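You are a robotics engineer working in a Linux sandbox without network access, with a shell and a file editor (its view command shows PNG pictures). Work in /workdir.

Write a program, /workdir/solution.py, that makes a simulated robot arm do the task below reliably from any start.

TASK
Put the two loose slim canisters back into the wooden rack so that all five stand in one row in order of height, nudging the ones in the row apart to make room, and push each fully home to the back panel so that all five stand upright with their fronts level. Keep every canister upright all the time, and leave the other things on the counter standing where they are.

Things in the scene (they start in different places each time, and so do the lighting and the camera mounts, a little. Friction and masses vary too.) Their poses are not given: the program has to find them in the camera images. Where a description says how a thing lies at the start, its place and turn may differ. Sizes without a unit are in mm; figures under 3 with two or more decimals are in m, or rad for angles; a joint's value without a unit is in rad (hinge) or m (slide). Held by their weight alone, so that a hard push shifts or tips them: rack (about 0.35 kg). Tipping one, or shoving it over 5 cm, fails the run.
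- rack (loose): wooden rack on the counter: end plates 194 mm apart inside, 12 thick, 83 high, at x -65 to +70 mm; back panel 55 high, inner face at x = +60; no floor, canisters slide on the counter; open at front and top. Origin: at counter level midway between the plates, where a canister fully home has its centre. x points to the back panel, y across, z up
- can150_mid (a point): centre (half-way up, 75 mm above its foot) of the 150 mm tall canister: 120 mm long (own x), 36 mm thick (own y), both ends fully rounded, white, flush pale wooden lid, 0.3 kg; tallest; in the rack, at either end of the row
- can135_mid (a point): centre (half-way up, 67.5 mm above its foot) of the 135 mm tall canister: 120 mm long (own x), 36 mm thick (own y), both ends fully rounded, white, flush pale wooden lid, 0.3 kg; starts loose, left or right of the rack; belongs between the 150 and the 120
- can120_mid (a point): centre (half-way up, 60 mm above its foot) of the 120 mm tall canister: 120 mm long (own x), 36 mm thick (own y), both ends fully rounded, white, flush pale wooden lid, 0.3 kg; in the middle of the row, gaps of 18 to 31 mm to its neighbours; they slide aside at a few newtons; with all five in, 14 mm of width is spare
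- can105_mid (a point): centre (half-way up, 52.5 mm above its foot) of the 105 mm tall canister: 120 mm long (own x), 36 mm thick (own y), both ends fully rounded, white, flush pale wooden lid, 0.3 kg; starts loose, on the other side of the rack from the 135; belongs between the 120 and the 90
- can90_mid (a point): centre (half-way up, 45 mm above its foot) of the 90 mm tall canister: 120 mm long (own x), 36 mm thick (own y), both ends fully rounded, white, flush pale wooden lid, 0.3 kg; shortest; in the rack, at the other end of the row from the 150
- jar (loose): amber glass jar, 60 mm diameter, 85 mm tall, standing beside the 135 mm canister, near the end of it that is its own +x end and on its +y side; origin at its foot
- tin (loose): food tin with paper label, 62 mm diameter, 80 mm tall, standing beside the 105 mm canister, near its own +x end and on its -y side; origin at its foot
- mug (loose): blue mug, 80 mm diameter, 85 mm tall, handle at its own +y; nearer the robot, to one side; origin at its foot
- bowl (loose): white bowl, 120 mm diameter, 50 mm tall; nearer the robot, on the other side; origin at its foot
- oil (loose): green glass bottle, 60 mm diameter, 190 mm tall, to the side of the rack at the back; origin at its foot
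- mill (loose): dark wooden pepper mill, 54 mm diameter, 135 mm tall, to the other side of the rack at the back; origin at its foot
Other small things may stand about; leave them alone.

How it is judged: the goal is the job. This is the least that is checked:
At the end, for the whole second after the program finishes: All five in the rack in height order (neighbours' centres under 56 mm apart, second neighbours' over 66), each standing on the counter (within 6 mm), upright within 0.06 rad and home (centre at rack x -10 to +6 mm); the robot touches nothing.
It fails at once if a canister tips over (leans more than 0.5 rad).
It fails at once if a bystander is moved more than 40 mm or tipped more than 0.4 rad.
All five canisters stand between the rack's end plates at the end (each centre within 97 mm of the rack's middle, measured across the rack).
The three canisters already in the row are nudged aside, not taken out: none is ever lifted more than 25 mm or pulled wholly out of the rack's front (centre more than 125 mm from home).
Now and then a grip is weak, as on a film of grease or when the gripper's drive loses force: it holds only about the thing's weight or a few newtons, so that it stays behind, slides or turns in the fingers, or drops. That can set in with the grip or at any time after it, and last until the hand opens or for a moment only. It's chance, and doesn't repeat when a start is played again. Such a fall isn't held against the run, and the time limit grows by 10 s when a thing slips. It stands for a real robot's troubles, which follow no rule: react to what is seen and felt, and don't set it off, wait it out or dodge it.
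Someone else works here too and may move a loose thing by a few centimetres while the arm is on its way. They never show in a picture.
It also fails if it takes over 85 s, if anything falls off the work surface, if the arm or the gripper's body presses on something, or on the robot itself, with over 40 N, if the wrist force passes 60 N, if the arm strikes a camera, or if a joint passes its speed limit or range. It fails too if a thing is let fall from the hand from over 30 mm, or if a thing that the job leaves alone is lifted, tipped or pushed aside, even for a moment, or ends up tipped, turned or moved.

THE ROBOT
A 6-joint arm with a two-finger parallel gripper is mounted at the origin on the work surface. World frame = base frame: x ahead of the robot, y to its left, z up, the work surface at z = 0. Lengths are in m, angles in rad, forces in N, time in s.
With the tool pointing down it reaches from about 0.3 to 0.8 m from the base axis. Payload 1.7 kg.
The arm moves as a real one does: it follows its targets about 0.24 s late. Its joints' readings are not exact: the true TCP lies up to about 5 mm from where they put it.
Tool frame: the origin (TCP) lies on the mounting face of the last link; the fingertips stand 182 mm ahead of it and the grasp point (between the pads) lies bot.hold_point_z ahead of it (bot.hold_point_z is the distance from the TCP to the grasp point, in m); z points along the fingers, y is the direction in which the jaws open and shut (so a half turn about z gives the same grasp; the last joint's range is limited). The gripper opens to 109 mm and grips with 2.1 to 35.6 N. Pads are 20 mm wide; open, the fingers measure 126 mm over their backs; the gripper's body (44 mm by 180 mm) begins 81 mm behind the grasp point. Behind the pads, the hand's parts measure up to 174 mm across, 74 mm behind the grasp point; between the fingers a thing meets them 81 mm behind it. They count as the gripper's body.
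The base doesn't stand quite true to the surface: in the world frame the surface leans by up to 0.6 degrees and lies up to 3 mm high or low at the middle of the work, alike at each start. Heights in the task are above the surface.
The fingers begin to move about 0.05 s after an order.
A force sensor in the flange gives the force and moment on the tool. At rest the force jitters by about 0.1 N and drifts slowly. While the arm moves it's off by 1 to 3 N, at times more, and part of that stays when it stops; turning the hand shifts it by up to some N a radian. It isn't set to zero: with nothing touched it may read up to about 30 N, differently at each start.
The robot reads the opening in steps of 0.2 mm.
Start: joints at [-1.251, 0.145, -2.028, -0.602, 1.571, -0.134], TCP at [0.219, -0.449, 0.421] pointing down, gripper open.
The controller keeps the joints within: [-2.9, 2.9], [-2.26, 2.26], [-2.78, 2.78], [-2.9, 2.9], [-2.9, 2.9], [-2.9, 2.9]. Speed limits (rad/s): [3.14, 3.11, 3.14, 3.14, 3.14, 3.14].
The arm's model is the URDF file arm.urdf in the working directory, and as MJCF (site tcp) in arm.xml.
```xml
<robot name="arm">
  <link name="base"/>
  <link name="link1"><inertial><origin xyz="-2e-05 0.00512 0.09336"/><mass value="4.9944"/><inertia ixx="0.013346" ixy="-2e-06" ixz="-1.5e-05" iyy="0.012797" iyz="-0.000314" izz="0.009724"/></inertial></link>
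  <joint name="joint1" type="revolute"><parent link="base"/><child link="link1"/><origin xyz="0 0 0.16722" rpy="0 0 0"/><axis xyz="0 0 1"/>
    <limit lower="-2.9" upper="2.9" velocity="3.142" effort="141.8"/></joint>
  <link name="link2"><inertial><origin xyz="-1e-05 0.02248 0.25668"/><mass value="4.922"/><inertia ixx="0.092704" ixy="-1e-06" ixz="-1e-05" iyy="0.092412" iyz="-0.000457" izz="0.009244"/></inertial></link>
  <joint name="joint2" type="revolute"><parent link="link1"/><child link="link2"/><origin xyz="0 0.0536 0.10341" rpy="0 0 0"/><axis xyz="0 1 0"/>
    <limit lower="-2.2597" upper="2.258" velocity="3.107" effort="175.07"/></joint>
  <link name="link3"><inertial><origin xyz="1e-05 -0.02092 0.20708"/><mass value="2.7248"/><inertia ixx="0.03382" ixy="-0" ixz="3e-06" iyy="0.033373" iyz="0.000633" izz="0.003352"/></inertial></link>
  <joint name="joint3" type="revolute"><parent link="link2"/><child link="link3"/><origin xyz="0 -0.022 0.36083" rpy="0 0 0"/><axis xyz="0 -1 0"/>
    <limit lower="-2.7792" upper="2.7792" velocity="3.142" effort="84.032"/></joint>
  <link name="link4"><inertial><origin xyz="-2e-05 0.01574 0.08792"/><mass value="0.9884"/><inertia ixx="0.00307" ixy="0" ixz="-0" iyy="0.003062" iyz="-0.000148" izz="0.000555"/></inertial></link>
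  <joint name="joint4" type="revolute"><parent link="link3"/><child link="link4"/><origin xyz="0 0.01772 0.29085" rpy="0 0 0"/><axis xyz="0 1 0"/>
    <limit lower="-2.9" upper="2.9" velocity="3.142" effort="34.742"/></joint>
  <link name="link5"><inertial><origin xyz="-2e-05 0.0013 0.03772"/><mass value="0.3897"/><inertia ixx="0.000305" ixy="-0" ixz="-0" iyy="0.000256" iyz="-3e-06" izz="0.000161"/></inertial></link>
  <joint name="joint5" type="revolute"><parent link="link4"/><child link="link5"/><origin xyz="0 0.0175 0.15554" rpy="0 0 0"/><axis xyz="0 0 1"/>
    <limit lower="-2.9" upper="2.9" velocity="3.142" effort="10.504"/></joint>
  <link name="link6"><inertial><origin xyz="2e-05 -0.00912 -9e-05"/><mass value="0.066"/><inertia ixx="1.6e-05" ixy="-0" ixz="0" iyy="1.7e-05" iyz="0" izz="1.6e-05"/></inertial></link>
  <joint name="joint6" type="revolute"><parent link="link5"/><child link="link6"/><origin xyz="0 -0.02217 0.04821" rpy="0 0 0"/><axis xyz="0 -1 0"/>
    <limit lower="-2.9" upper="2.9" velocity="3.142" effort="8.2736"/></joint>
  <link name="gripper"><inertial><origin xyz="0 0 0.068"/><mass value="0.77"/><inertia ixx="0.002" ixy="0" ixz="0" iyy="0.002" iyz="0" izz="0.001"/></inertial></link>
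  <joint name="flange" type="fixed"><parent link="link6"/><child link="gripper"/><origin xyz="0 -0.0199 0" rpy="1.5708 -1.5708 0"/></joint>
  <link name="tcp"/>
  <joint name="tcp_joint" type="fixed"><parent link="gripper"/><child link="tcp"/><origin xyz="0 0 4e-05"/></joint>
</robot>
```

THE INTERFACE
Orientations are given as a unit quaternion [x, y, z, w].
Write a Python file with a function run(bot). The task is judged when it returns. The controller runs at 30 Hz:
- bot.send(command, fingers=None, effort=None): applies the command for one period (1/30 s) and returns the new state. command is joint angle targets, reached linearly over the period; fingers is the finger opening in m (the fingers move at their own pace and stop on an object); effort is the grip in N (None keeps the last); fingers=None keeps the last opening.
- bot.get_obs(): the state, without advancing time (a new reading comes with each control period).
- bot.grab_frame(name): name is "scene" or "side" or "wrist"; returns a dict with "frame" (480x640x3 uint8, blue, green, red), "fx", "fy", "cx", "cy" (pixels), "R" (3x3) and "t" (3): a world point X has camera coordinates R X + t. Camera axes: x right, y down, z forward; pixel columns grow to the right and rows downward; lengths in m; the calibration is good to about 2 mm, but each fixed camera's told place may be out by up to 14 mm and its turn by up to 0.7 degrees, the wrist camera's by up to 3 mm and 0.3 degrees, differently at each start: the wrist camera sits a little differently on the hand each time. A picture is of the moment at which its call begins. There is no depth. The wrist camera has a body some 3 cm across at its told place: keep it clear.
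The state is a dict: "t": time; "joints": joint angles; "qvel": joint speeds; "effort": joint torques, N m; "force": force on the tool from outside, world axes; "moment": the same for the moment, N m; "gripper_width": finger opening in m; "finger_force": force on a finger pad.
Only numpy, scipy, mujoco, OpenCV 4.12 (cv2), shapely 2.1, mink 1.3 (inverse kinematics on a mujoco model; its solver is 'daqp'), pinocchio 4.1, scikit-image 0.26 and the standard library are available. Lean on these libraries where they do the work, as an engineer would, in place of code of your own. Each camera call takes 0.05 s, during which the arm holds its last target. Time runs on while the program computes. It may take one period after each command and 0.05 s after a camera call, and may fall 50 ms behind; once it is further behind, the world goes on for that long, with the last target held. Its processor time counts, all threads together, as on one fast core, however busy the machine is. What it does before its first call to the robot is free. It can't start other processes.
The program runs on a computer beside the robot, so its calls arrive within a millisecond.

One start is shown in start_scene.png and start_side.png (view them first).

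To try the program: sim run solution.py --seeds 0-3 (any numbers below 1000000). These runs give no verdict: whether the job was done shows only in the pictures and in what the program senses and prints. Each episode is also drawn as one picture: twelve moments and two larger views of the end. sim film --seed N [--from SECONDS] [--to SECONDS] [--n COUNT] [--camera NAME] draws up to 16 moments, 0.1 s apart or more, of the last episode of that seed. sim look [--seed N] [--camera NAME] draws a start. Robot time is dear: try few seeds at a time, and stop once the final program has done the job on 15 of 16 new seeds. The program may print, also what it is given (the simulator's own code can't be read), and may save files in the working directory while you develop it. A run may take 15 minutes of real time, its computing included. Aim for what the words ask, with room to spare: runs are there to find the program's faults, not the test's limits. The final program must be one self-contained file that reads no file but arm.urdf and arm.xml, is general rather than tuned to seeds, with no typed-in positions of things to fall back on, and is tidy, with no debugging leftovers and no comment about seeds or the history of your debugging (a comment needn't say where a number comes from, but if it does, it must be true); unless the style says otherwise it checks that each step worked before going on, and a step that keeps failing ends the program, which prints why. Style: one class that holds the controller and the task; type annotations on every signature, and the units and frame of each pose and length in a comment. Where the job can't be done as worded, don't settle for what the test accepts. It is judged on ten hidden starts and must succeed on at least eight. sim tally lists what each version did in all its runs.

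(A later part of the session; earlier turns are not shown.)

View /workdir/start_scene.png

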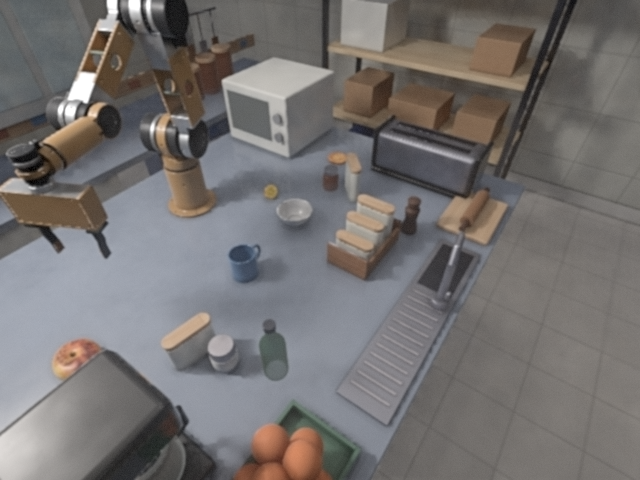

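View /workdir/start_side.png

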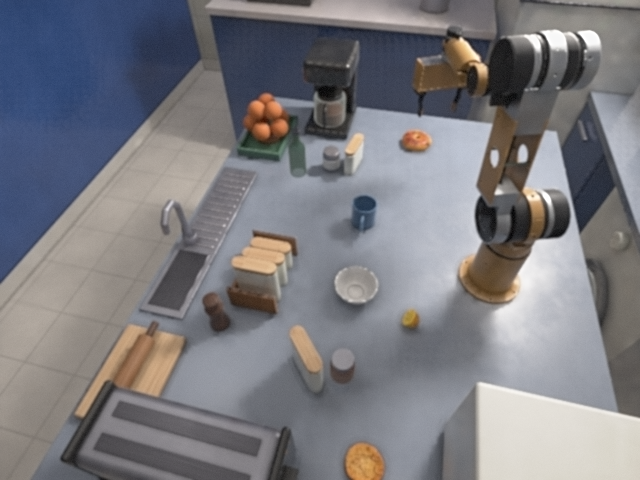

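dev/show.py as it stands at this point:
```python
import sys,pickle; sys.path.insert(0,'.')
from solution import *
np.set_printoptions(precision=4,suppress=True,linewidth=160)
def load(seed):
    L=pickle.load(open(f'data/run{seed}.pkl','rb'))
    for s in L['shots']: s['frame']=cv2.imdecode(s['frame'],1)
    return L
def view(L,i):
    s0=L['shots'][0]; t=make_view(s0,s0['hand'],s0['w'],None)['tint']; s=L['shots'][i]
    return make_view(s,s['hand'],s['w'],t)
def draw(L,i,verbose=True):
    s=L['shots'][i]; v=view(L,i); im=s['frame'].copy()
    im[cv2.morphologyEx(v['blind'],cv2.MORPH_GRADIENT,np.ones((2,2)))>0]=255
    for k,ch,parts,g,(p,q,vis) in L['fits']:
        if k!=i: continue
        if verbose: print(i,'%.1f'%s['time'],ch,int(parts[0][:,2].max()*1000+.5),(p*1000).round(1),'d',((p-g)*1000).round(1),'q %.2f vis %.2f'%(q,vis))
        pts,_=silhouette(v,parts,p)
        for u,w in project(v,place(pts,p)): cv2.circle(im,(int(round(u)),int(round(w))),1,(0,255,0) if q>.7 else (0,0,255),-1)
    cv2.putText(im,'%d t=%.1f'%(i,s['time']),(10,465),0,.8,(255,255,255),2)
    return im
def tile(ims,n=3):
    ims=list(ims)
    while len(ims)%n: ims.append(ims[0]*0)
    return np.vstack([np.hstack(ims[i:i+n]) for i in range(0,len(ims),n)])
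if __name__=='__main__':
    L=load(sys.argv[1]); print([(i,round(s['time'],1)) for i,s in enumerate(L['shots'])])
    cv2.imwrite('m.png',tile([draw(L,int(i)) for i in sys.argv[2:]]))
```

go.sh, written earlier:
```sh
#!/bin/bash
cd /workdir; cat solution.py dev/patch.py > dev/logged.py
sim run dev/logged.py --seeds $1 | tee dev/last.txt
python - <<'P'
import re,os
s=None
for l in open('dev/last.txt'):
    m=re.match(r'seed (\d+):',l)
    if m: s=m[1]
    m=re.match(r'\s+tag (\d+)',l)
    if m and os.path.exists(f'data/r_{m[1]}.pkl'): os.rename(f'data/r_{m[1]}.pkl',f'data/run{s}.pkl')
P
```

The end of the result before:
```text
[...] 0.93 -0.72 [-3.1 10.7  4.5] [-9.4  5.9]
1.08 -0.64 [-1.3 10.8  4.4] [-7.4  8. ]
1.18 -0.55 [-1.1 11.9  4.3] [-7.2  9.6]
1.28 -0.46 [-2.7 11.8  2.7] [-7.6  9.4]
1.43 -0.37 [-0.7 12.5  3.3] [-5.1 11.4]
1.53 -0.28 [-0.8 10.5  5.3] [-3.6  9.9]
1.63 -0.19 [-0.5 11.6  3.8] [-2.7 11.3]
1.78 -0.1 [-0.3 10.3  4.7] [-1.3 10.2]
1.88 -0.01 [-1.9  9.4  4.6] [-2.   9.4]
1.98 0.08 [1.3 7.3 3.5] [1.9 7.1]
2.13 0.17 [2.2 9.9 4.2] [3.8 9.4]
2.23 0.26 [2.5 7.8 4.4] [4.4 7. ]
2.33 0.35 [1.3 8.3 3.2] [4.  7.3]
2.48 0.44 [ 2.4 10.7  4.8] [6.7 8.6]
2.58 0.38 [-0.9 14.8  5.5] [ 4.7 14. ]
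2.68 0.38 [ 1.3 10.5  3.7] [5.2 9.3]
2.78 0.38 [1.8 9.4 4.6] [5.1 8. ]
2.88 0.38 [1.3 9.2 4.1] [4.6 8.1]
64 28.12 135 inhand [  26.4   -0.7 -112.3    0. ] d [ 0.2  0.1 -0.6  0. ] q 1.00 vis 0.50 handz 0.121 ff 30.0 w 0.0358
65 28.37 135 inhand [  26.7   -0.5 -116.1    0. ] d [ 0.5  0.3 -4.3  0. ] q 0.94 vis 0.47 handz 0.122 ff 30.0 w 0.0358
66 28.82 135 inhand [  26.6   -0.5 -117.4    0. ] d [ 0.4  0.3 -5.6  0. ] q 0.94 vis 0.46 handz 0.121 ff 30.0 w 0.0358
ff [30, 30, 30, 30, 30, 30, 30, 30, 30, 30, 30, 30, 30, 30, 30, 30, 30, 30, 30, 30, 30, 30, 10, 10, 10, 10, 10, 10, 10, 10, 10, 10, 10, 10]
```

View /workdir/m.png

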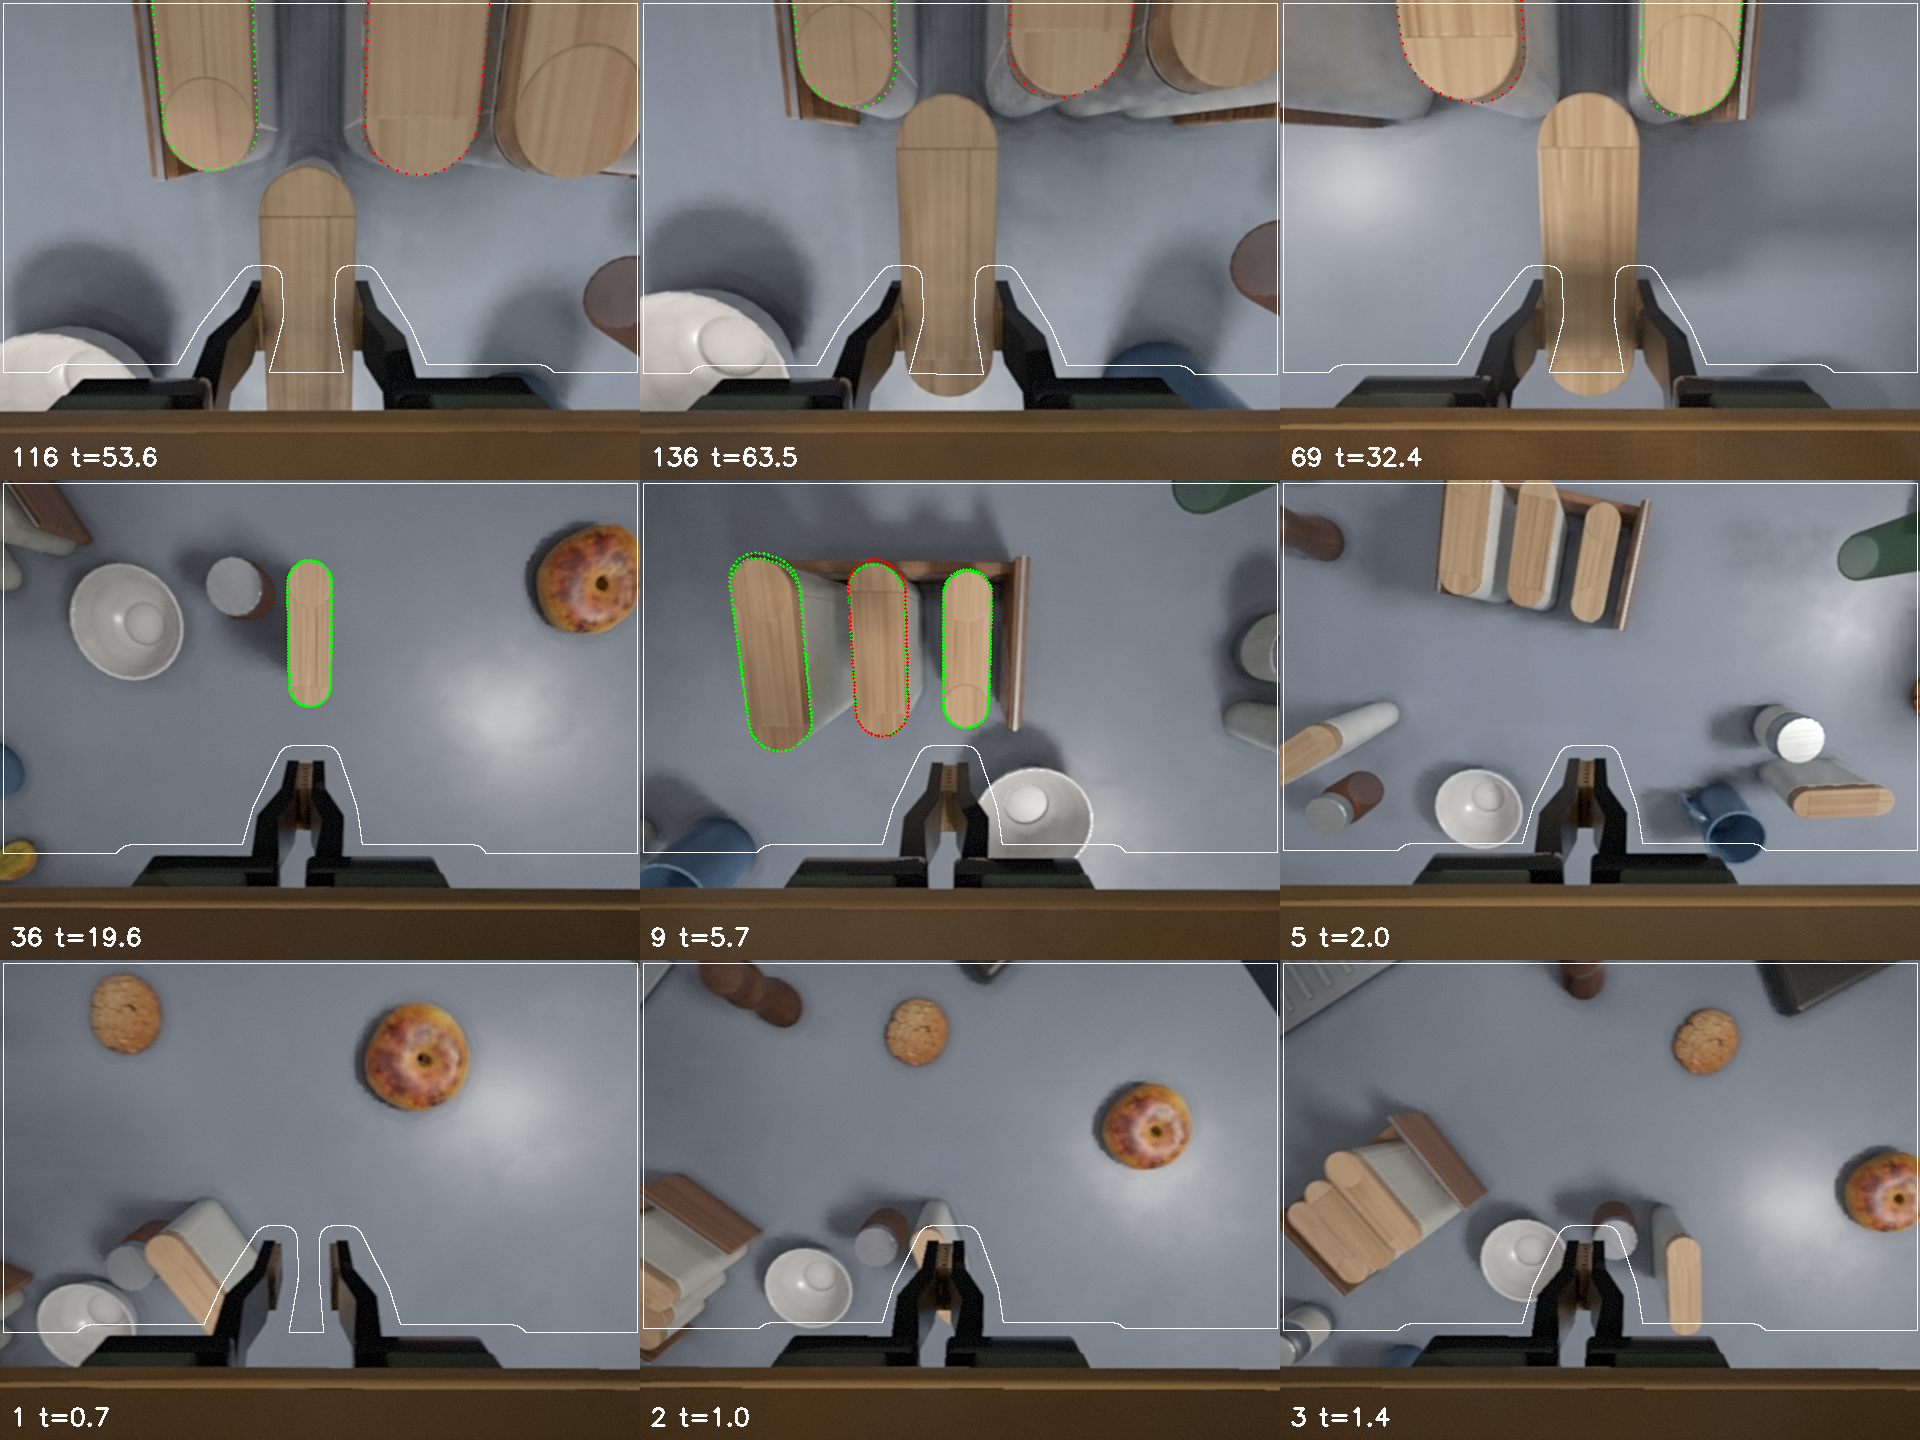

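```bash
cd /workdir; cat > dev/lab.py <<'E'
import sys; sys.path.insert(0,'dev')
from show import *
L=load(sys.argv[1]); P=[p for p in L['plans'] if p['h']==int(sys.argv[2])][0]
known=[place(p,P['rack']) for p in RACK_PARTS]+[place(BODIES[h],p) for h,p in P['cans'].items()]
ims=[]
for i in list(range(P['shot']-P['n'],P['shot']))[-7:-1]:
    v=view(L,i); lab=classify(v,known); col=np.array([(0,0,0),(255,255,255),(255,150,0),(0,0,255),(0,200,0)],np.uint8)[lab]
    ims.append(cv2.addWeighted(L['shots'][i]['frame'],.7,col,.3,0))
cv2.imwrite('m.png',tile(ims))
E
python dev/lab.py 9 135
```

View /workdir/m.png

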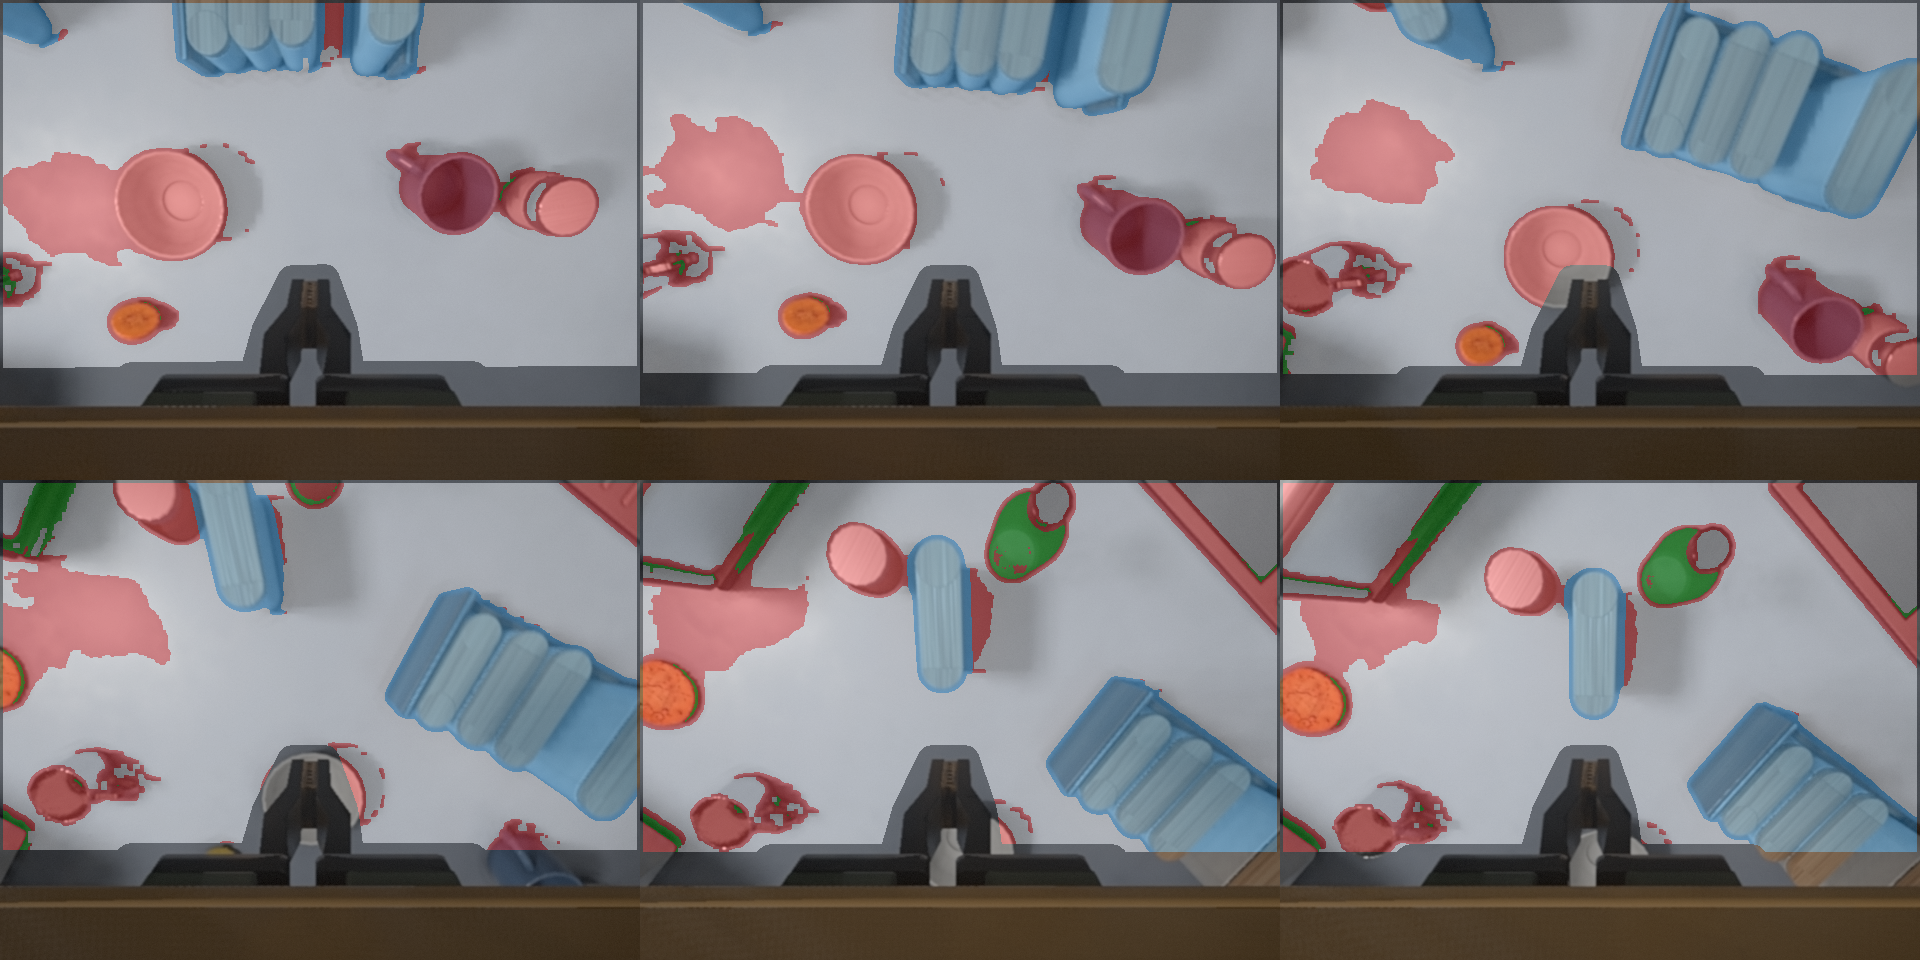

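```bash
cd /workdir; python - <<'E'
import sys; sys.path.insert(0,'dev')
from show import *
F=pickle.load(open('data/s4.pkl','rb'))
ims=[]
for f,(u0,v0) in zip(F[:2],[(370,100),(30,330)]):
    K=np.array([[f['fx'],0,f['cx']],[0,f['fy'],f['cy']],[0,0,1]]); P=K@np.c_[f['R'],f['t']]
    im=cv2.resize(f['frame'][v0:v0+150,u0:u0+270],None,fx=4,fy=4,interpolation=cv2.INTER_CUBIC)
    for x in (0.45,0.55,0.65,0.75):
      for z in (0,.1,.15,.17,.19):
        h=P@[x,0.57,z,1]; p=(h[:2]/h[2]-[u0,v0])*4; cv2.circle(im,tuple(p.astype(int).tolist()),3,(0,0,255) if z<.16 else (0,255,0),-1)
    ims.append(im)
cv2.imwrite('m.png',np.vstack(ims))
E
```

View /workdir/m.png

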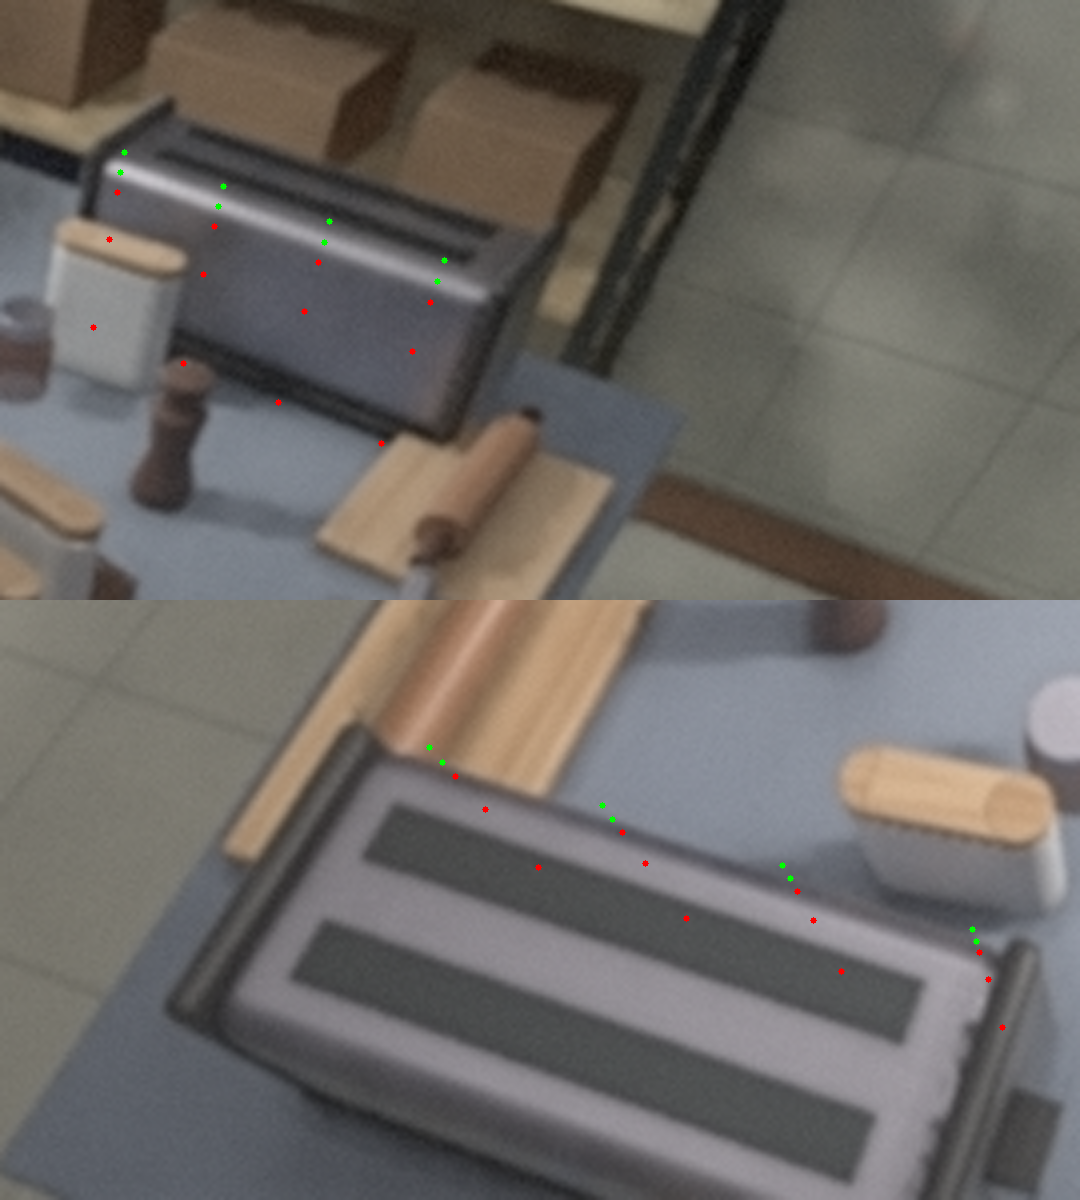

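```bash
cd /workdir && cat -n solution.py | sed -n 1,430p
```

```bash
cd /workdir && cat -n solution.py | sed -n 430,900p
```

```bash
cd /workdir && cat dev/patch.py dev/go.sh dev/ed.py dev/show.py; ls data pics | head -80; sim tally
```

```text
     1	"""Put two loose canisters back into the rack, in order of height.
     2	
     3	The hand slides the row apart, carries each loose canister low over the counter into the
     4	front of its gap, and pushes it home with the shut fingers. The wrist camera measures the
     5	lids and the rack, and maps the counter for the carry.
     6	
     7	Units are m, rad, s and N, except that a canister is named by its height in mm.
     8	A *pose* is [x, y, z, yaw] of an upright thing, in the world frame unless said otherwise:
     9	  canister  centre of its foot, yaw along its length
    10	  rack      its origin, yaw towards the back panel
    11	  hand      midway between the fingertips, pointing down, yaw towards the wrist camera
    12	"""
    13	from collections import deque
    14	from collections.abc import Callable, Sequence
    15	from typing import Any
    16	
    17	import cv2
    18	import mink
    19	import mujoco
    20	import numpy as np
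    21	from scipy import ndimage
    22	from skimage.graph import MCP_Geometric
    23	
    24	Array = np.ndarray
    25	View = dict[str, Any]  # a wrist picture with its projection, colour channels and hand pose
    26	Chart = dict[str, Any]  # maps of the room (m) on a patch of the counter
    27	Plan = dict[str, Any]  # how to grip a canister and carry it into its gap
    28	PLANAR, POSITION = [0, 1, 3], [0, 1, 2]  # entries of a pose
    29	LATE = 76.0  # s, after which there is no time for small corrections
    30	
    31	# Canisters and rack (m)
    32	HALF_LENGTH, RADIUS, LID_BAND = 0.060, 0.018, 0.012
    33	SPINE = HALF_LENGTH - RADIUS  # from the centre to the middle of a rounded end
    34	INSIDE = 0.097  # from the rack's middle to an end plate
    35	NEIGHBOURS = {135: (150, 120), 105: (120, 90)}
    36	
    37	# Arm and hand
    38	RATE = 30.0  # Hz
    39	JOINT_SPEED = 2.7  # rad/s, at most
    40	LEAD = 0.125  # s, the part of the arm's lateness that leading the targets takes out
    41	TIP = 0.182  # m, from the TCP to the fingertips
    42	PAD = 0.010  # m, half the width of a finger
    43	BODY_Z = 0.085  # m, from the fingertips up to the gripper's body
    44	OPEN = 0.054  # m, finger opening round a canister
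    45	GRIP, SOFT_GRIP = 30.0, 10.0  # N
    46	BUMP = 20.0  # N, a change of wrist force that stops a move
    47	FAST, BRISK, CARRY, STEADY, CAREFUL = 0.50, 0.22, 0.17, 0.11, 0.08  # m/s
    48	
    49	# Heights of the fingertips (m)
    50	SURVEY_Z, MAP_Z, OVERVIEW_Z = 0.36, 0.30, 0.22  # above the counter
    51	HOVER, DEPTH, SHALLOW = 0.018, 0.023, 0.014  # above a lid; below it in a grip
    52	
    53	# The carry (m)
    54	LEVELS = (0.007, 0.062, 0.097, 0.205)  # foot: just off the counter; over bowl; over mug; over all
    55	LEVEL_COSTS = (1.0, 9.0, 13.0, 40.0)  # per unit of path
    56	MARGIN = 0.008  # least room between the canister and anything else
    57	SLANTS = (0.0, 0.2, -0.2, 0.4, -0.4)  # rad, at which a canister may enter its gap
    58	MOUTH = -0.118  # rack x of a canister's centre, lined up just outside its gap
    59	HAND_STOP = -0.073  # rack x up to which the fingers stay clear of the row's fronts
    60	ENTERED = -0.100  # rack x from which a canister's nose is guided by its neighbours
    61	TALL_Z = 0.195  # clears the oil bottle
    62	TAIL_GRIP = 0.026  # how far behind the centre to grip, so as to get deeper into the gap
    63	CELL = 0.004  # of the counter map
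    64	BLIND, BARE, KNOWN, LOW, TALL = range(5)  # what a pixel shows
    65	
    66	
    67	# ---------------------------------------------------------------- geometry
    68	
    69	def rot2(yaw: float) -> Array:
    70	    return np.array([[np.cos(yaw), -np.sin(yaw)], [np.sin(yaw), np.cos(yaw)]])
    71	
    72	
    73	def compose(frame: Array, local: Sequence[float]) -> Array:
    74	    """The pose given as `local` in `frame`, in the frame's parent."""
    75	    return frame + np.r_[rot2(frame[3]) @ local[:2], local[2:]]
    76	
    77	
    78	def relative(frame: Array, pose: Array) -> Array:
    79	    """`pose` as seen from `frame`, its yaw reduced by half turns."""
    80	    delta = pose - frame
    81	    return np.r_[delta[:2] @ rot2(frame[3]), delta[2], (delta[3] + np.pi / 2) % np.pi - np.pi / 2]
    82	
    83	
    84	def facing(pose: Array, yaw: float) -> Array:
    85	    """A canister's pose, turned by half turns to be nearest to `yaw`."""
    86	    return np.r_[pose[:3], pose[3] + np.pi * round((yaw - pose[3]) / np.pi)]
    87	
    88	
    89	def at_height(pose: Array, z: float) -> Array:
    90	    return np.r_[pose[:2], z, pose[3]]
    91	
    92	
    93	def place(points: Array, pose: Array) -> Array:
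    94	    """Points (n x 3) in a thing's own frame, in the world frame."""
    95	    return np.c_[points[:, :2] @ rot2(pose[3]).T + pose[:2], points[:, 2] + pose[2]]
    96	
    97	
    98	def box(xs: Sequence[float], ys: Sequence[float], zs: Sequence[float]) -> Array:
    99	    return np.array([[x, y, z] for x in xs for y in ys for z in zs])
   100	
   101	
   102	def canister_slab(low: float, high: float) -> Array:
   103	    """Corner points of a canister between two heights, in its own frame."""
   104	    angle = np.linspace(-np.pi / 2, np.pi / 2, 13)
   105	    end = np.c_[SPINE + RADIUS * np.cos(angle), RADIUS * np.sin(angle)]
   106	    return np.array([[x, y, z] for z in (low, high) for x, y in np.r_[end, -end]])
   107	
   108	
   109	def end_plate(side: int) -> Array:
   110	    """Corner points of a round-topped end plate, in the rack frame."""
   111	    angle = np.linspace(0, np.pi, 7)
   112	    profile = np.r_[np.c_[0.006 * np.cos(angle), 0.077 + 0.006 * np.sin(angle)], [[-0.006, 0], [0.006, 0]]]
   113	    return np.array([[x, side * (INSIDE + 0.006) + y, z] for x in (-0.065, 0.070) for y, z in profile])
   114	
   115	
   116	def hand_parts(opening: float) -> list[Array]:
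   117	    """Convex parts of the hand that the wrist camera can see, in the hand frame."""
   118	    parts = [box((-0.022, 0.022), (-0.09, 0.09), (0.095, 0.13))]
   119	    for side in (1, -1):
   120	        inner = side * opening / 2
   121	        parts.append(np.r_[box((-PAD, PAD), (inner, inner + side * 0.008), (0, 0.03)),
   122	                           box((-PAD, PAD), (inner, inner + side * 0.013), (0.05, 0.09))])
   123	        parts.append(box((-PAD, PAD), (inner, inner + side * 0.045), (0.075, 0.09)))
   124	    return parts
   125	
   126	
   127	RACK_PARTS = [end_plate(1), end_plate(-1), box((0.060, 0.070), (-INSIDE - 0.006, INSIDE + 0.006), (0, 0.055))]
   128	LIDS = {h: canister_slab(h / 1000 - LID_BAND, h / 1000) for h in (150, 135, 120, 105, 90)}
   129	BODIES = {h: canister_slab(0, h / 1000) for h in LIDS}
   130	
   131	
   132	# ---------------------------------------------------------------- vision
   133	
   134	def project(view: View, points: Array) -> Array:
   135	    """Pixels (n x 2) of world points (n x 3)."""
   136	    ray = points @ view["P"][:, :3].T + view["P"][:, 3]
   137	    return ray[:, :2] / np.maximum(ray[:, 2:], 0.01)
   138	
   139	
   140	def paint(mask: Array, view: View, points: Array, grow: int) -> None:
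   141	    """Set the outline of a convex thing (world points) in `mask`, `grow` pixels too large."""
   142	    hull = cv2.convexHull(project(view, points).round().astype(np.int32))
   143	    cv2.fillConvexPoly(mask, hull, 1)
   144	    cv2.polylines(mask, [hull], True, 1, 2 * grow + 1)
   145	
   146	
   147	def make_view(shot: dict[str, Any], hand: Array, opening: float, tint: Array | None) -> View:
   148	    """Prepare a picture. Its colour ratios, which shadows hardly change, are taken
   149	    relative to the counter's `tint` (None: the commonest colour in this picture)."""
   150	    lens = np.array([[shot["fx"], 0, shot["cx"]], [0, shot["fy"], shot["cy"]], [0, 0, 1]])
   151	    turn, shift = np.asarray(shot["R"]), np.asarray(shot["t"])
   152	    blue, green, red = cv2.split(cv2.GaussianBlur(shot["frame"].astype(np.float32), (0, 0), 0.8) + 8)
   153	    warmth, greenness = cv2.log(red / blue), cv2.log(green / cv2.sqrt(red * blue))
   154	    if tint is None:
   155	        tint = np.array([np.median(warmth[:270:4, ::4]), np.median(greenness[:270:4, ::4])])
   156	    warmth, greenness = warmth - float(tint[0]), greenness - float(tint[1])
   157	    paleness = warmth + 4 * greenness  # the lids are yellower than the rack
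   158	    view = {"P": lens @ np.c_[turn, shift], "eye": -turn.T @ shift, "hand": hand, "tint": tint,
   159	            "light": green, "warmth": warmth, "greenness": greenness, "paleness": paleness}
   160	    view["blind"] = np.pad(np.zeros(np.subtract(green.shape, 6), np.uint8), 3, constant_values=1)
   161	    for part in hand_parts(opening):
   162	        paint(view["blind"], view, place(part, hand), 11)
   163	    return view
   164	
   165	
   166	def sample(image: Array, pixels: Array, outside: float) -> Array:
   167	    """Image values at (column, row) positions (n x m x 2)."""
   168	    mode = cv2.INTER_LINEAR if image.dtype == np.float32 else cv2.INTER_NEAREST
   169	    return cv2.remap(image, pixels.astype(np.float32), None, mode, borderValue=outside)
   170	
   171	
   172	def rectify(view: View, image: Array, z: float, corner: Array, shape: Sequence[int]) -> Array:
   173	    """The image laid on the world plane at height z, as a grid [x, y] of CELLs from `corner`."""
   174	    grid = np.array([[0, CELL, corner[0]], [CELL, 0, corner[1]], [0, 0, z], [0, 0, 1]])
   175	    return cv2.warpPerspective(image, view["P"] @ grid, (shape[1], shape[0]),
   176	                               flags=cv2.INTER_NEAREST | cv2.WARP_INVERSE_MAP)
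   177	
   178	
   179	def silhouette(view: View, parts: list[Array], pose: Array) -> tuple[Array, Array]:
   180	    """Points (own frame) on the outline of a thing of convex parts, and their normals in the image."""
   181	    pixels = [project(view, place(part, pose)).astype(np.float32) for part in parts]
   182	    hulls = [cv2.convexHull(px, returnPoints=False)[:, 0] for px in pixels]
   183	    points, normals = [], []
   184	    for index, (part, px, hull) in enumerate(zip(parts, pixels, hulls)):
   185	        ahead = np.roll(hull, -1)
   186	        edges = px[ahead] - px[hull]
   187	        lengths = np.linalg.norm(edges, axis=1) + 1e-9
   188	        ends = np.cumsum(lengths)
   189	        along = np.linspace(0, ends[-1], 110, endpoint=False)
   190	        i = np.searchsorted(ends, along)
   191	        share = (1 - (ends[i] - along) / lengths[i])[:, None]
   192	        normal = np.c_[edges[i, 1], -edges[i, 0]] / lengths[i, None]
   193	        outside = (px[hull[i]] + edges[i] * share + 3 * normal).tolist()
   194	        others = [pixels[j][hulls[j]] for j in range(len(parts)) if j != index]
   195	        bare = [all(cv2.pointPolygonTest(other, point, False) < 0 for other in others) for point in outside]
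   196	        points.append((part[hull[i]] * (1 - share) + part[ahead[i]] * share)[bare])
   197	        normals.append(normal[bare])
   198	    return np.concatenate(points), np.concatenate(normals)
   199	
   200	
   201	def fit_outline(view: View, channel: str, parts: list[Array], guess: Array, hidden: Array,
   202	                free: Sequence[int] = (0, 1, 2, 3)) -> tuple[Array, float, float]:
   203	    """Fit the `free` entries of a pose to the edges at which `channel` falls off outwards.
   204	
   205	    Returns the pose, the share of the visible outline that lies on an edge, and the share
   206	    of the outline that is visible."""
   207	    pose, free = np.array(guess, float), list(free)
   208	    damping = np.diag(np.array([1e5, 1e5, 1e5, 1e3])[free])
   209	    for reach in (16, 8, 4, 3):  # pixels
   210	        points, normals = silhouette(view, parts, pose)
   211	        pixels = project(view, place(points, pose))
   212	        seen = sample(hidden, pixels[:, None], 1)[:, 0] == 0
   213	        if seen.sum() < 12:
   214	            return pose, 0.0, 0.0
   215	        points, normals, pixels = points[seen], normals[seen], pixels[seen]
   216	        steps = np.arange(-reach - 2, reach + 3)
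   217	        lines = pixels[:, None] + steps[None, :, None] * normals[:, None]
   218	        # Weighting the colour by brightness keeps a blurred edge in its place, except at
   219	        # the foot of a shaded flank, where it would favour the flank's upper edge.
   220	        above = project(view, place(points + (0, 0, LID_BAND), pose))
   221	        flank = (points[:, 2] < parts[0][:, 2].min() + 1e-6) & (((pixels - above) * normals).sum(axis=1) > 2.5)
   222	        profiles = np.where(flank[:, None], 130 * sample(view["warmth"], lines, 0),
   223	                            sample(view["light"], lines, 0) * sample(view[channel], lines, 0))
   224	        falls = (profiles[:, :-2] - profiles[:, 2:]) * (sample(hidden, lines, 1)[:, 1:-1] == 0)
   225	        peak = np.argmax(falls[:, 1:-1] * (1 - 0.4 * (steps[2:-2] / reach) ** 2), axis=1) + 1
   226	        before, top, after = (falls[np.arange(len(peak)), peak + k] for k in (-1, 0, 1))
   227	        misses = steps[peak + 1] + np.clip((before - after) / np.minimum(2 * (before - 2 * top + after), -1e-6), -1, 1)
   228	        strength = np.clip((top - 5) / 15, 0, 1)
   229	        slopes = np.stack([((project(view, place(points, pose + nudge)) - pixels) * normals).sum(axis=1) / 1e-5
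   230	                           for nudge in 1e-5 * np.eye(4)[free]], axis=1)
   231	        change = np.zeros(len(free))
   232	        for scale in (reach, reach / 2, reach / 3, reach / 3):
   233	            weights = strength / (1 + ((misses - slopes @ change) / scale) ** 2) ** 2
   234	            change = np.linalg.solve(slopes.T @ (slopes * weights[:, None]) + damping, slopes.T @ (weights * misses))
   235	        pose[free] += change
   236	    on_edge = (np.abs(misses - slopes @ change) < 1.6) & (strength > 0.1)
   237	    return pose, float(on_edge.mean()), float(seen.mean())
   238	
   239	
   240	def find_lids(view: View) -> list[Array]:
   241	    """World poses of all clearly seen lids, with z at the lid."""
   242	    guess_z, half = 0.120, view["eye"][2] - 0.06
   243	    corner, size = view["eye"][:2] - half, int(2 * half / CELL)
   244	    wooden = (view["warmth"] > 0.28) & (view["greenness"] > -0.003)
   245	    signs = rectify(view, np.where(wooden, 1, -1).astype(np.float32) * (view["blind"] == 0),
   246	                    guess_z, corner, (size, size))
   247	    grid = np.mgrid[-17:18, -17:18].transpose(1, 2, 0) * CELL
   248	    yaws = np.arange(0, np.pi, np.pi / 15)
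   249	    scores = []
   250	    for yaw in yaws:
   251	        local = np.abs(grid @ rot2(yaw))
   252	        depth = RADIUS - np.hypot(np.maximum(local[..., 0] - SPINE, 0), local[..., 1])
   253	        inner, ring = depth > 0.001, np.abs(depth + 0.0045) < 0.0035
   254	        template = 0.65 * inner / inner.sum() - 0.35 * ring / ring.sum()
   255	        scores.append(cv2.filter2D(signs, -1, template.astype(np.float32), borderType=cv2.BORDER_CONSTANT))
   256	    best, best_yaw = np.max(scores, axis=0), yaws[np.argmax(scores, axis=0)]
   257	    found = []
   258	    while best.max() > 0.5:
   259	        cell = np.unravel_index(best.argmax(), best.shape)
   260	        guess = np.r_[corner + CELL * np.array(cell), 0, best_yaw[cell]]
   261	        best[footprints([place(BODIES[120] * (1, 1.4, 1), guess)], corner, best.shape)] = 0
   262	        for _ in range(2):
   263	            guess, quality, visible = fit_outline(view, "paleness", [LIDS[120]], guess, view["blind"])
   264	        if quality > 0.85 and visible > 0.8 and abs(guess[2]) < 0.045:
   265	            found.append(guess + (0, 0, guess_z, 0))
   266	    return found
   267	
   268	
   269	# ---------------------------------------------------------------- counter map and carry path
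   270	
   271	def classify(view: View, known: list[Array]) -> Array:
   272	    """Label each pixel: BLIND, BARE counter, a KNOWN thing (world points), or another, LOW or TALL."""
   273	    warmth, greenness, light = view["warmth"], view["greenness"], view["light"]
   274	    edges = cv2.morphologyEx(light, cv2.MORPH_GRADIENT, np.ones((3, 3))) > 0.13 * light
   275	    bare = (warmth > -0.10) & (warmth < 0.06) & (np.abs(greenness) < 0.025) & (light > 45) & ~edges
   276	    bare = cv2.erode(cv2.morphologyEx(bare.astype(np.uint8), cv2.MORPH_OPEN, np.ones((7, 7))), np.ones((3, 3)))
   277	    explained = np.zeros_like(bare)
   278	    for points in known:
   279	        paint(explained, view, points, 8)
   280	    green, dark = (greenness > 0.09) & (np.abs(warmth) < 0.2), (light < 65) & (warmth > -0.15)
   281	    tall = green | dark | ((warmth > 0.35) & (light < 95))  # bottle, appliances, mill
   282	    return np.select([view["blind"] == 1, bare == 1, explained == 1, tall], [BLIND, BARE, KNOWN, TALL], LOW).astype(np.uint8)
   283	
   284	
   285	def obstacle_maps(views: list[View], known: list[Array], ground: float, corner: Array,
   286	                  shape: Sequence[int]) -> tuple[list[Array], Array]:
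   287	    """Map cells in which something other than the `known` things (world points) may stand:
   288	    one map of those in the way at each of the LEVELS, and one of the tall ones.
   289	
   290	    A point in space is empty if some view shows bare counter through it."""
   291	    slices = np.array([0.008, 0.028, 0.048, 0.078, 0.110])  # m; through small things, bowl rim, tin, mill
   292	    labels = [classify(view, known) for view in views]
   293	    seen = np.array([[rectify(view, label, ground + z, corner, shape) for z in slices]
   294	                     for view, label in zip(views, labels)])
   295	    shows = {kind: (seen == kind).any(axis=0) for kind in (BARE, KNOWN, LOW, TALL)}
   296	    taken = ~shows[BARE] & (shows[LOW] | shows[TALL] | ~shows[KNOWN])
   297	    tall = (shows[TALL] & ~shows[BARE] & ~shows[LOW])[2:].any(axis=0)
   298	    tall = cv2.morphologyEx(tall.astype(np.uint8), cv2.MORPH_OPEN, np.ones((4, 4))) > 0
   299	    maps = [tall | drop_specks(taken[:-1][slices[:-1] > level - 0.005].any(axis=0)) for level in LEVELS[:-1]]
   300	    return [*maps, np.zeros_like(tall)], tall
   301	
   302	
   303	def footprints(things: list[Array], corner: Array, shape: Sequence[int]) -> Array:
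   304	    """Map cells under convex things (world points)."""
   305	    cells = np.zeros(shape, np.uint8)
   306	    for points in things:
   307	        cv2.fillConvexPoly(cells, cv2.convexHull(((points[:, 1::-1] - corner[::-1]) / CELL).round().astype(np.int32)), 1)
   308	    return cells > 0
   309	
   310	
   311	def drop_specks(blocked: Array) -> Array:
   312	    """The map without patches smaller than a coin; those are the edges of shadows."""
   313	    _, patches, stats, _ = cv2.connectedComponentsWithStats(blocked.astype(np.uint8))
   314	    return blocked & (stats[patches, cv2.CC_STAT_AREA] * CELL ** 2 > 0.018 ** 2)
   315	
   316	
   317	def distances(blocked: Array) -> Array:
   318	    """Distance (m) from every cell of a map to the nearest blocked one, 1 m at most."""
   319	    cells = cv2.distanceTransform((blocked == 0).astype(np.uint8), cv2.DIST_L2, cv2.DIST_MASK_PRECISE)
   320	    return np.minimum((cells - 0.5) * CELL, 1.0).astype(np.float32)
   321	
   322	
   323	def room_at(room: Array, corner: Array, states: Array, spots: Array) -> Array:
   324	    """Least map value under `spots` (own frame, k x 2) of a thing at `states` (... x [x, y, yaw])."""
   325	    x, y, yaw = states.reshape(-1, 3).T[:, :, None]
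   326	    rows = (x + np.cos(yaw) * spots[:, 0] - np.sin(yaw) * spots[:, 1] - corner[0]) / CELL
   327	    columns = (y + np.sin(yaw) * spots[:, 0] + np.cos(yaw) * spots[:, 1] - corner[1]) / CELL
   328	    return ndimage.map_coordinates(room, [rows, columns], order=1, mode="nearest").min(axis=1).reshape(states.shape[:-1])
   329	
   330	
   331	def cheapest_path(start: Array, goal: Array, cost: Callable[[Array], Array]) -> Array:
   332	    """A smooth, cheap path of states [x, y, yaw] (world) from `start` to `goal`."""
   333	    step = np.array([0.010, 0.010, np.radians(10)])
   334	    slack = np.array([0.12, 0.10, 0.7])
   335	    low = np.floor((np.minimum(start, goal) - slack - goal) / step).astype(int)
   336	    high = np.ceil((np.maximum(start, goal) + slack - goal) / step).astype(int)
   337	    states = goal + step * np.stack(np.mgrid[tuple(slice(a, b + 1) for a, b in zip(low, high))], axis=-1)
   338	    search = MCP_Geometric(cost(states))
   339	    search.find_costs([tuple(np.round((start - goal) / step).astype(int) - low)], [tuple(-low)])
   340	    path = np.array([start] + [states[cell] for cell in search.traceback(tuple(-low))[1:-1]] + [goal])
   341	    allowed = cost(path[1:-1]) + 1.5
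   342	    for _ in range(8):
   343	        smoother = (path[:-2] + 2 * path[1:-1] + path[2:]) / 4
   344	        path[1:-1] = np.where((cost(smoother) < allowed)[:, None], smoother, path[1:-1])
   345	    return path
   346	
   347	
   348	def entry_path(home: Array, slant: float, stop: float) -> Array:
   349	    """World poses that lead a canister into the gap at world pose `home`, until its centre is at
   350	    x = `stop` (m). The nose keeps to the gap's middle; the tail swings in from a `slant` (rad)."""
   351	    noses = np.linspace(MOUTH + SPINE, stop + SPINE, 10)
   352	    yaws = np.interp(noses, (-0.066, -0.032), (slant, 0))
   353	    return np.array([compose(compose(home, (nose, 0, 0, yaw)), (-SPINE, 0, 0, 0)) for nose, yaw in zip(noses, yaws)])
   354	
   355	
   356	def stepped_path(states: Array, needed: Array) -> Array:
   357	    """Poses along `states` that go straight up in good time to the heights `needed`, and down only once."""
   358	    needed = ndimage.maximum_filter1d(needed, 5)
   359	    levels = np.minimum(np.maximum.accumulate(needed), np.maximum.accumulate(needed[::-1])[::-1])
   360	    path = [np.insert(states[0], 2, levels[0])]
   361	    for state, level in zip(states[1:], levels[1:]):
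   362	        pose = np.insert(state, 2, level)
   363	        if level != path[-1][2]:
   364	            path.append(at_height(path[-1], level) if level > path[-1][2] else at_height(pose, path[-1][2]))
   365	        path.append(pose)
   366	    return np.array(path)
   367	
   368	
   369	# ---------------------------------------------------------------- controller and task
   370	
   371	class CanisterRacker:
   372	    """Moves the arm, keeps track of the canisters and the rack, and does the job."""
   373	
   374	    def __init__(self, bot: Any) -> None:
   375	        self.bot = bot
   376	        model = mujoco.MjModel.from_xml_path("arm.xml")
   377	        self.target, self.measured = mink.Configuration(model), mink.Configuration(model)
   378	        self.reach_task = mink.FrameTask("tcp", "site", position_cost=1.0, orientation_cost=0.5)
   379	        self.limits = [mink.ConfigurationLimit(model)]
   380	        self.state = bot.get_obs()
   381	        self.target.update(np.array(self.state["joints"]))
   382	        self.command = np.array(self.state["joints"])  # rad, the last joint targets sent
   383	        self.recent = deque([self.command], maxlen=4)  # rad, joint angles wanted over the arm's dead time
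   384	        self.hand = self.measured_hand()  # world pose the hand was last sent to
   385	        self.opening, self.effort = 0.0, GRIP  # m and N, as ordered
   386	        self.tint: Array | None = None
   387	        self.cans: dict[int, Array] = {}  # world poses
   388	        self.rack = np.zeros(4)  # world pose
   389	        self.ground = 0.0  # m, world z of the counter under the rack
   390	        self.loose: set[int] = set()
   391	        self.tall_side = 1  # sign of rack y at the tall end of the row
   392	        self.held: int | None = None
   393	        self.in_hand = np.zeros(4)  # pose of the held canister in the hand frame
   394	        self.skew = 0.0  # m, hand y at which the camera sees a gripped canister
   395	        self.push_reach = PAD + HALF_LENGTH  # m, hand x at which it sees a pushed one
   396	
   397	    # ------------------------------------------------------------ arm
   398	
   399	    def measured_hand(self) -> Array:
   400	        """World pose of the hand by the joint readings."""
   401	        self.measured.update(np.array(self.state["joints"]))
   402	        tcp = self.measured.get_transform_frame_to_world("tcp", "site").as_matrix()
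   403	        return np.r_[tcp[:3, 3] + TIP * tcp[:3, 2], np.arctan2(tcp[1, 0], tcp[0, 0])]
   404	
   405	    def step(self, hand: Array) -> None:
   406	        """Send the hand to a world pose for one period.
   407	
   408	        The joint targets lead by their speed, and lean against what friction leaves over."""
   409	        turn = mink.SO3.from_z_radians(hand[3]) @ mink.SO3.from_x_radians(np.pi)
   410	        self.reach_task.set_target(mink.SE3.from_rotation_and_translation(turn, hand[:3] + (0, 0, TIP)))
   411	        for _ in range(2):
   412	            speeds = mink.solve_ik(self.target, [self.reach_task], 1.0, "daqp", damping=1e-6, limits=self.limits)
   413	            self.target.integrate_inplace(speeds, 1.0)
   414	        wanted = (self.target.q + LEAD * RATE * (self.target.q - self.recent[-1])
   415	                  + np.clip(0.7 * (self.recent[0] - self.state["joints"]), -0.003, 0.003))
   416	        self.recent.append(self.target.q.copy())
   417	        self.command = self.command + np.clip(wanted - self.command, -JOINT_SPEED / RATE, JOINT_SPEED / RATE)
   418	        self.hand = np.array(hand)
   419	        self.state = self.bot.send(self.command, self.opening, self.effort)
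   420	
   421	    def wait(self, seconds: float) -> None:
   422	        for _ in range(round(seconds * RATE)):
   423	            self.step(self.hand)
   424	
   425	    def halt(self) -> None:
   426	        """Stop where the arm is now."""
   427	        self.hand = self.measured_hand()
   428	        self.command = np.array(self.state["joints"])
   429	        self.target.update(self.command)
   430	        self.recent.extend([self.command] * self.recent.maxlen)
```

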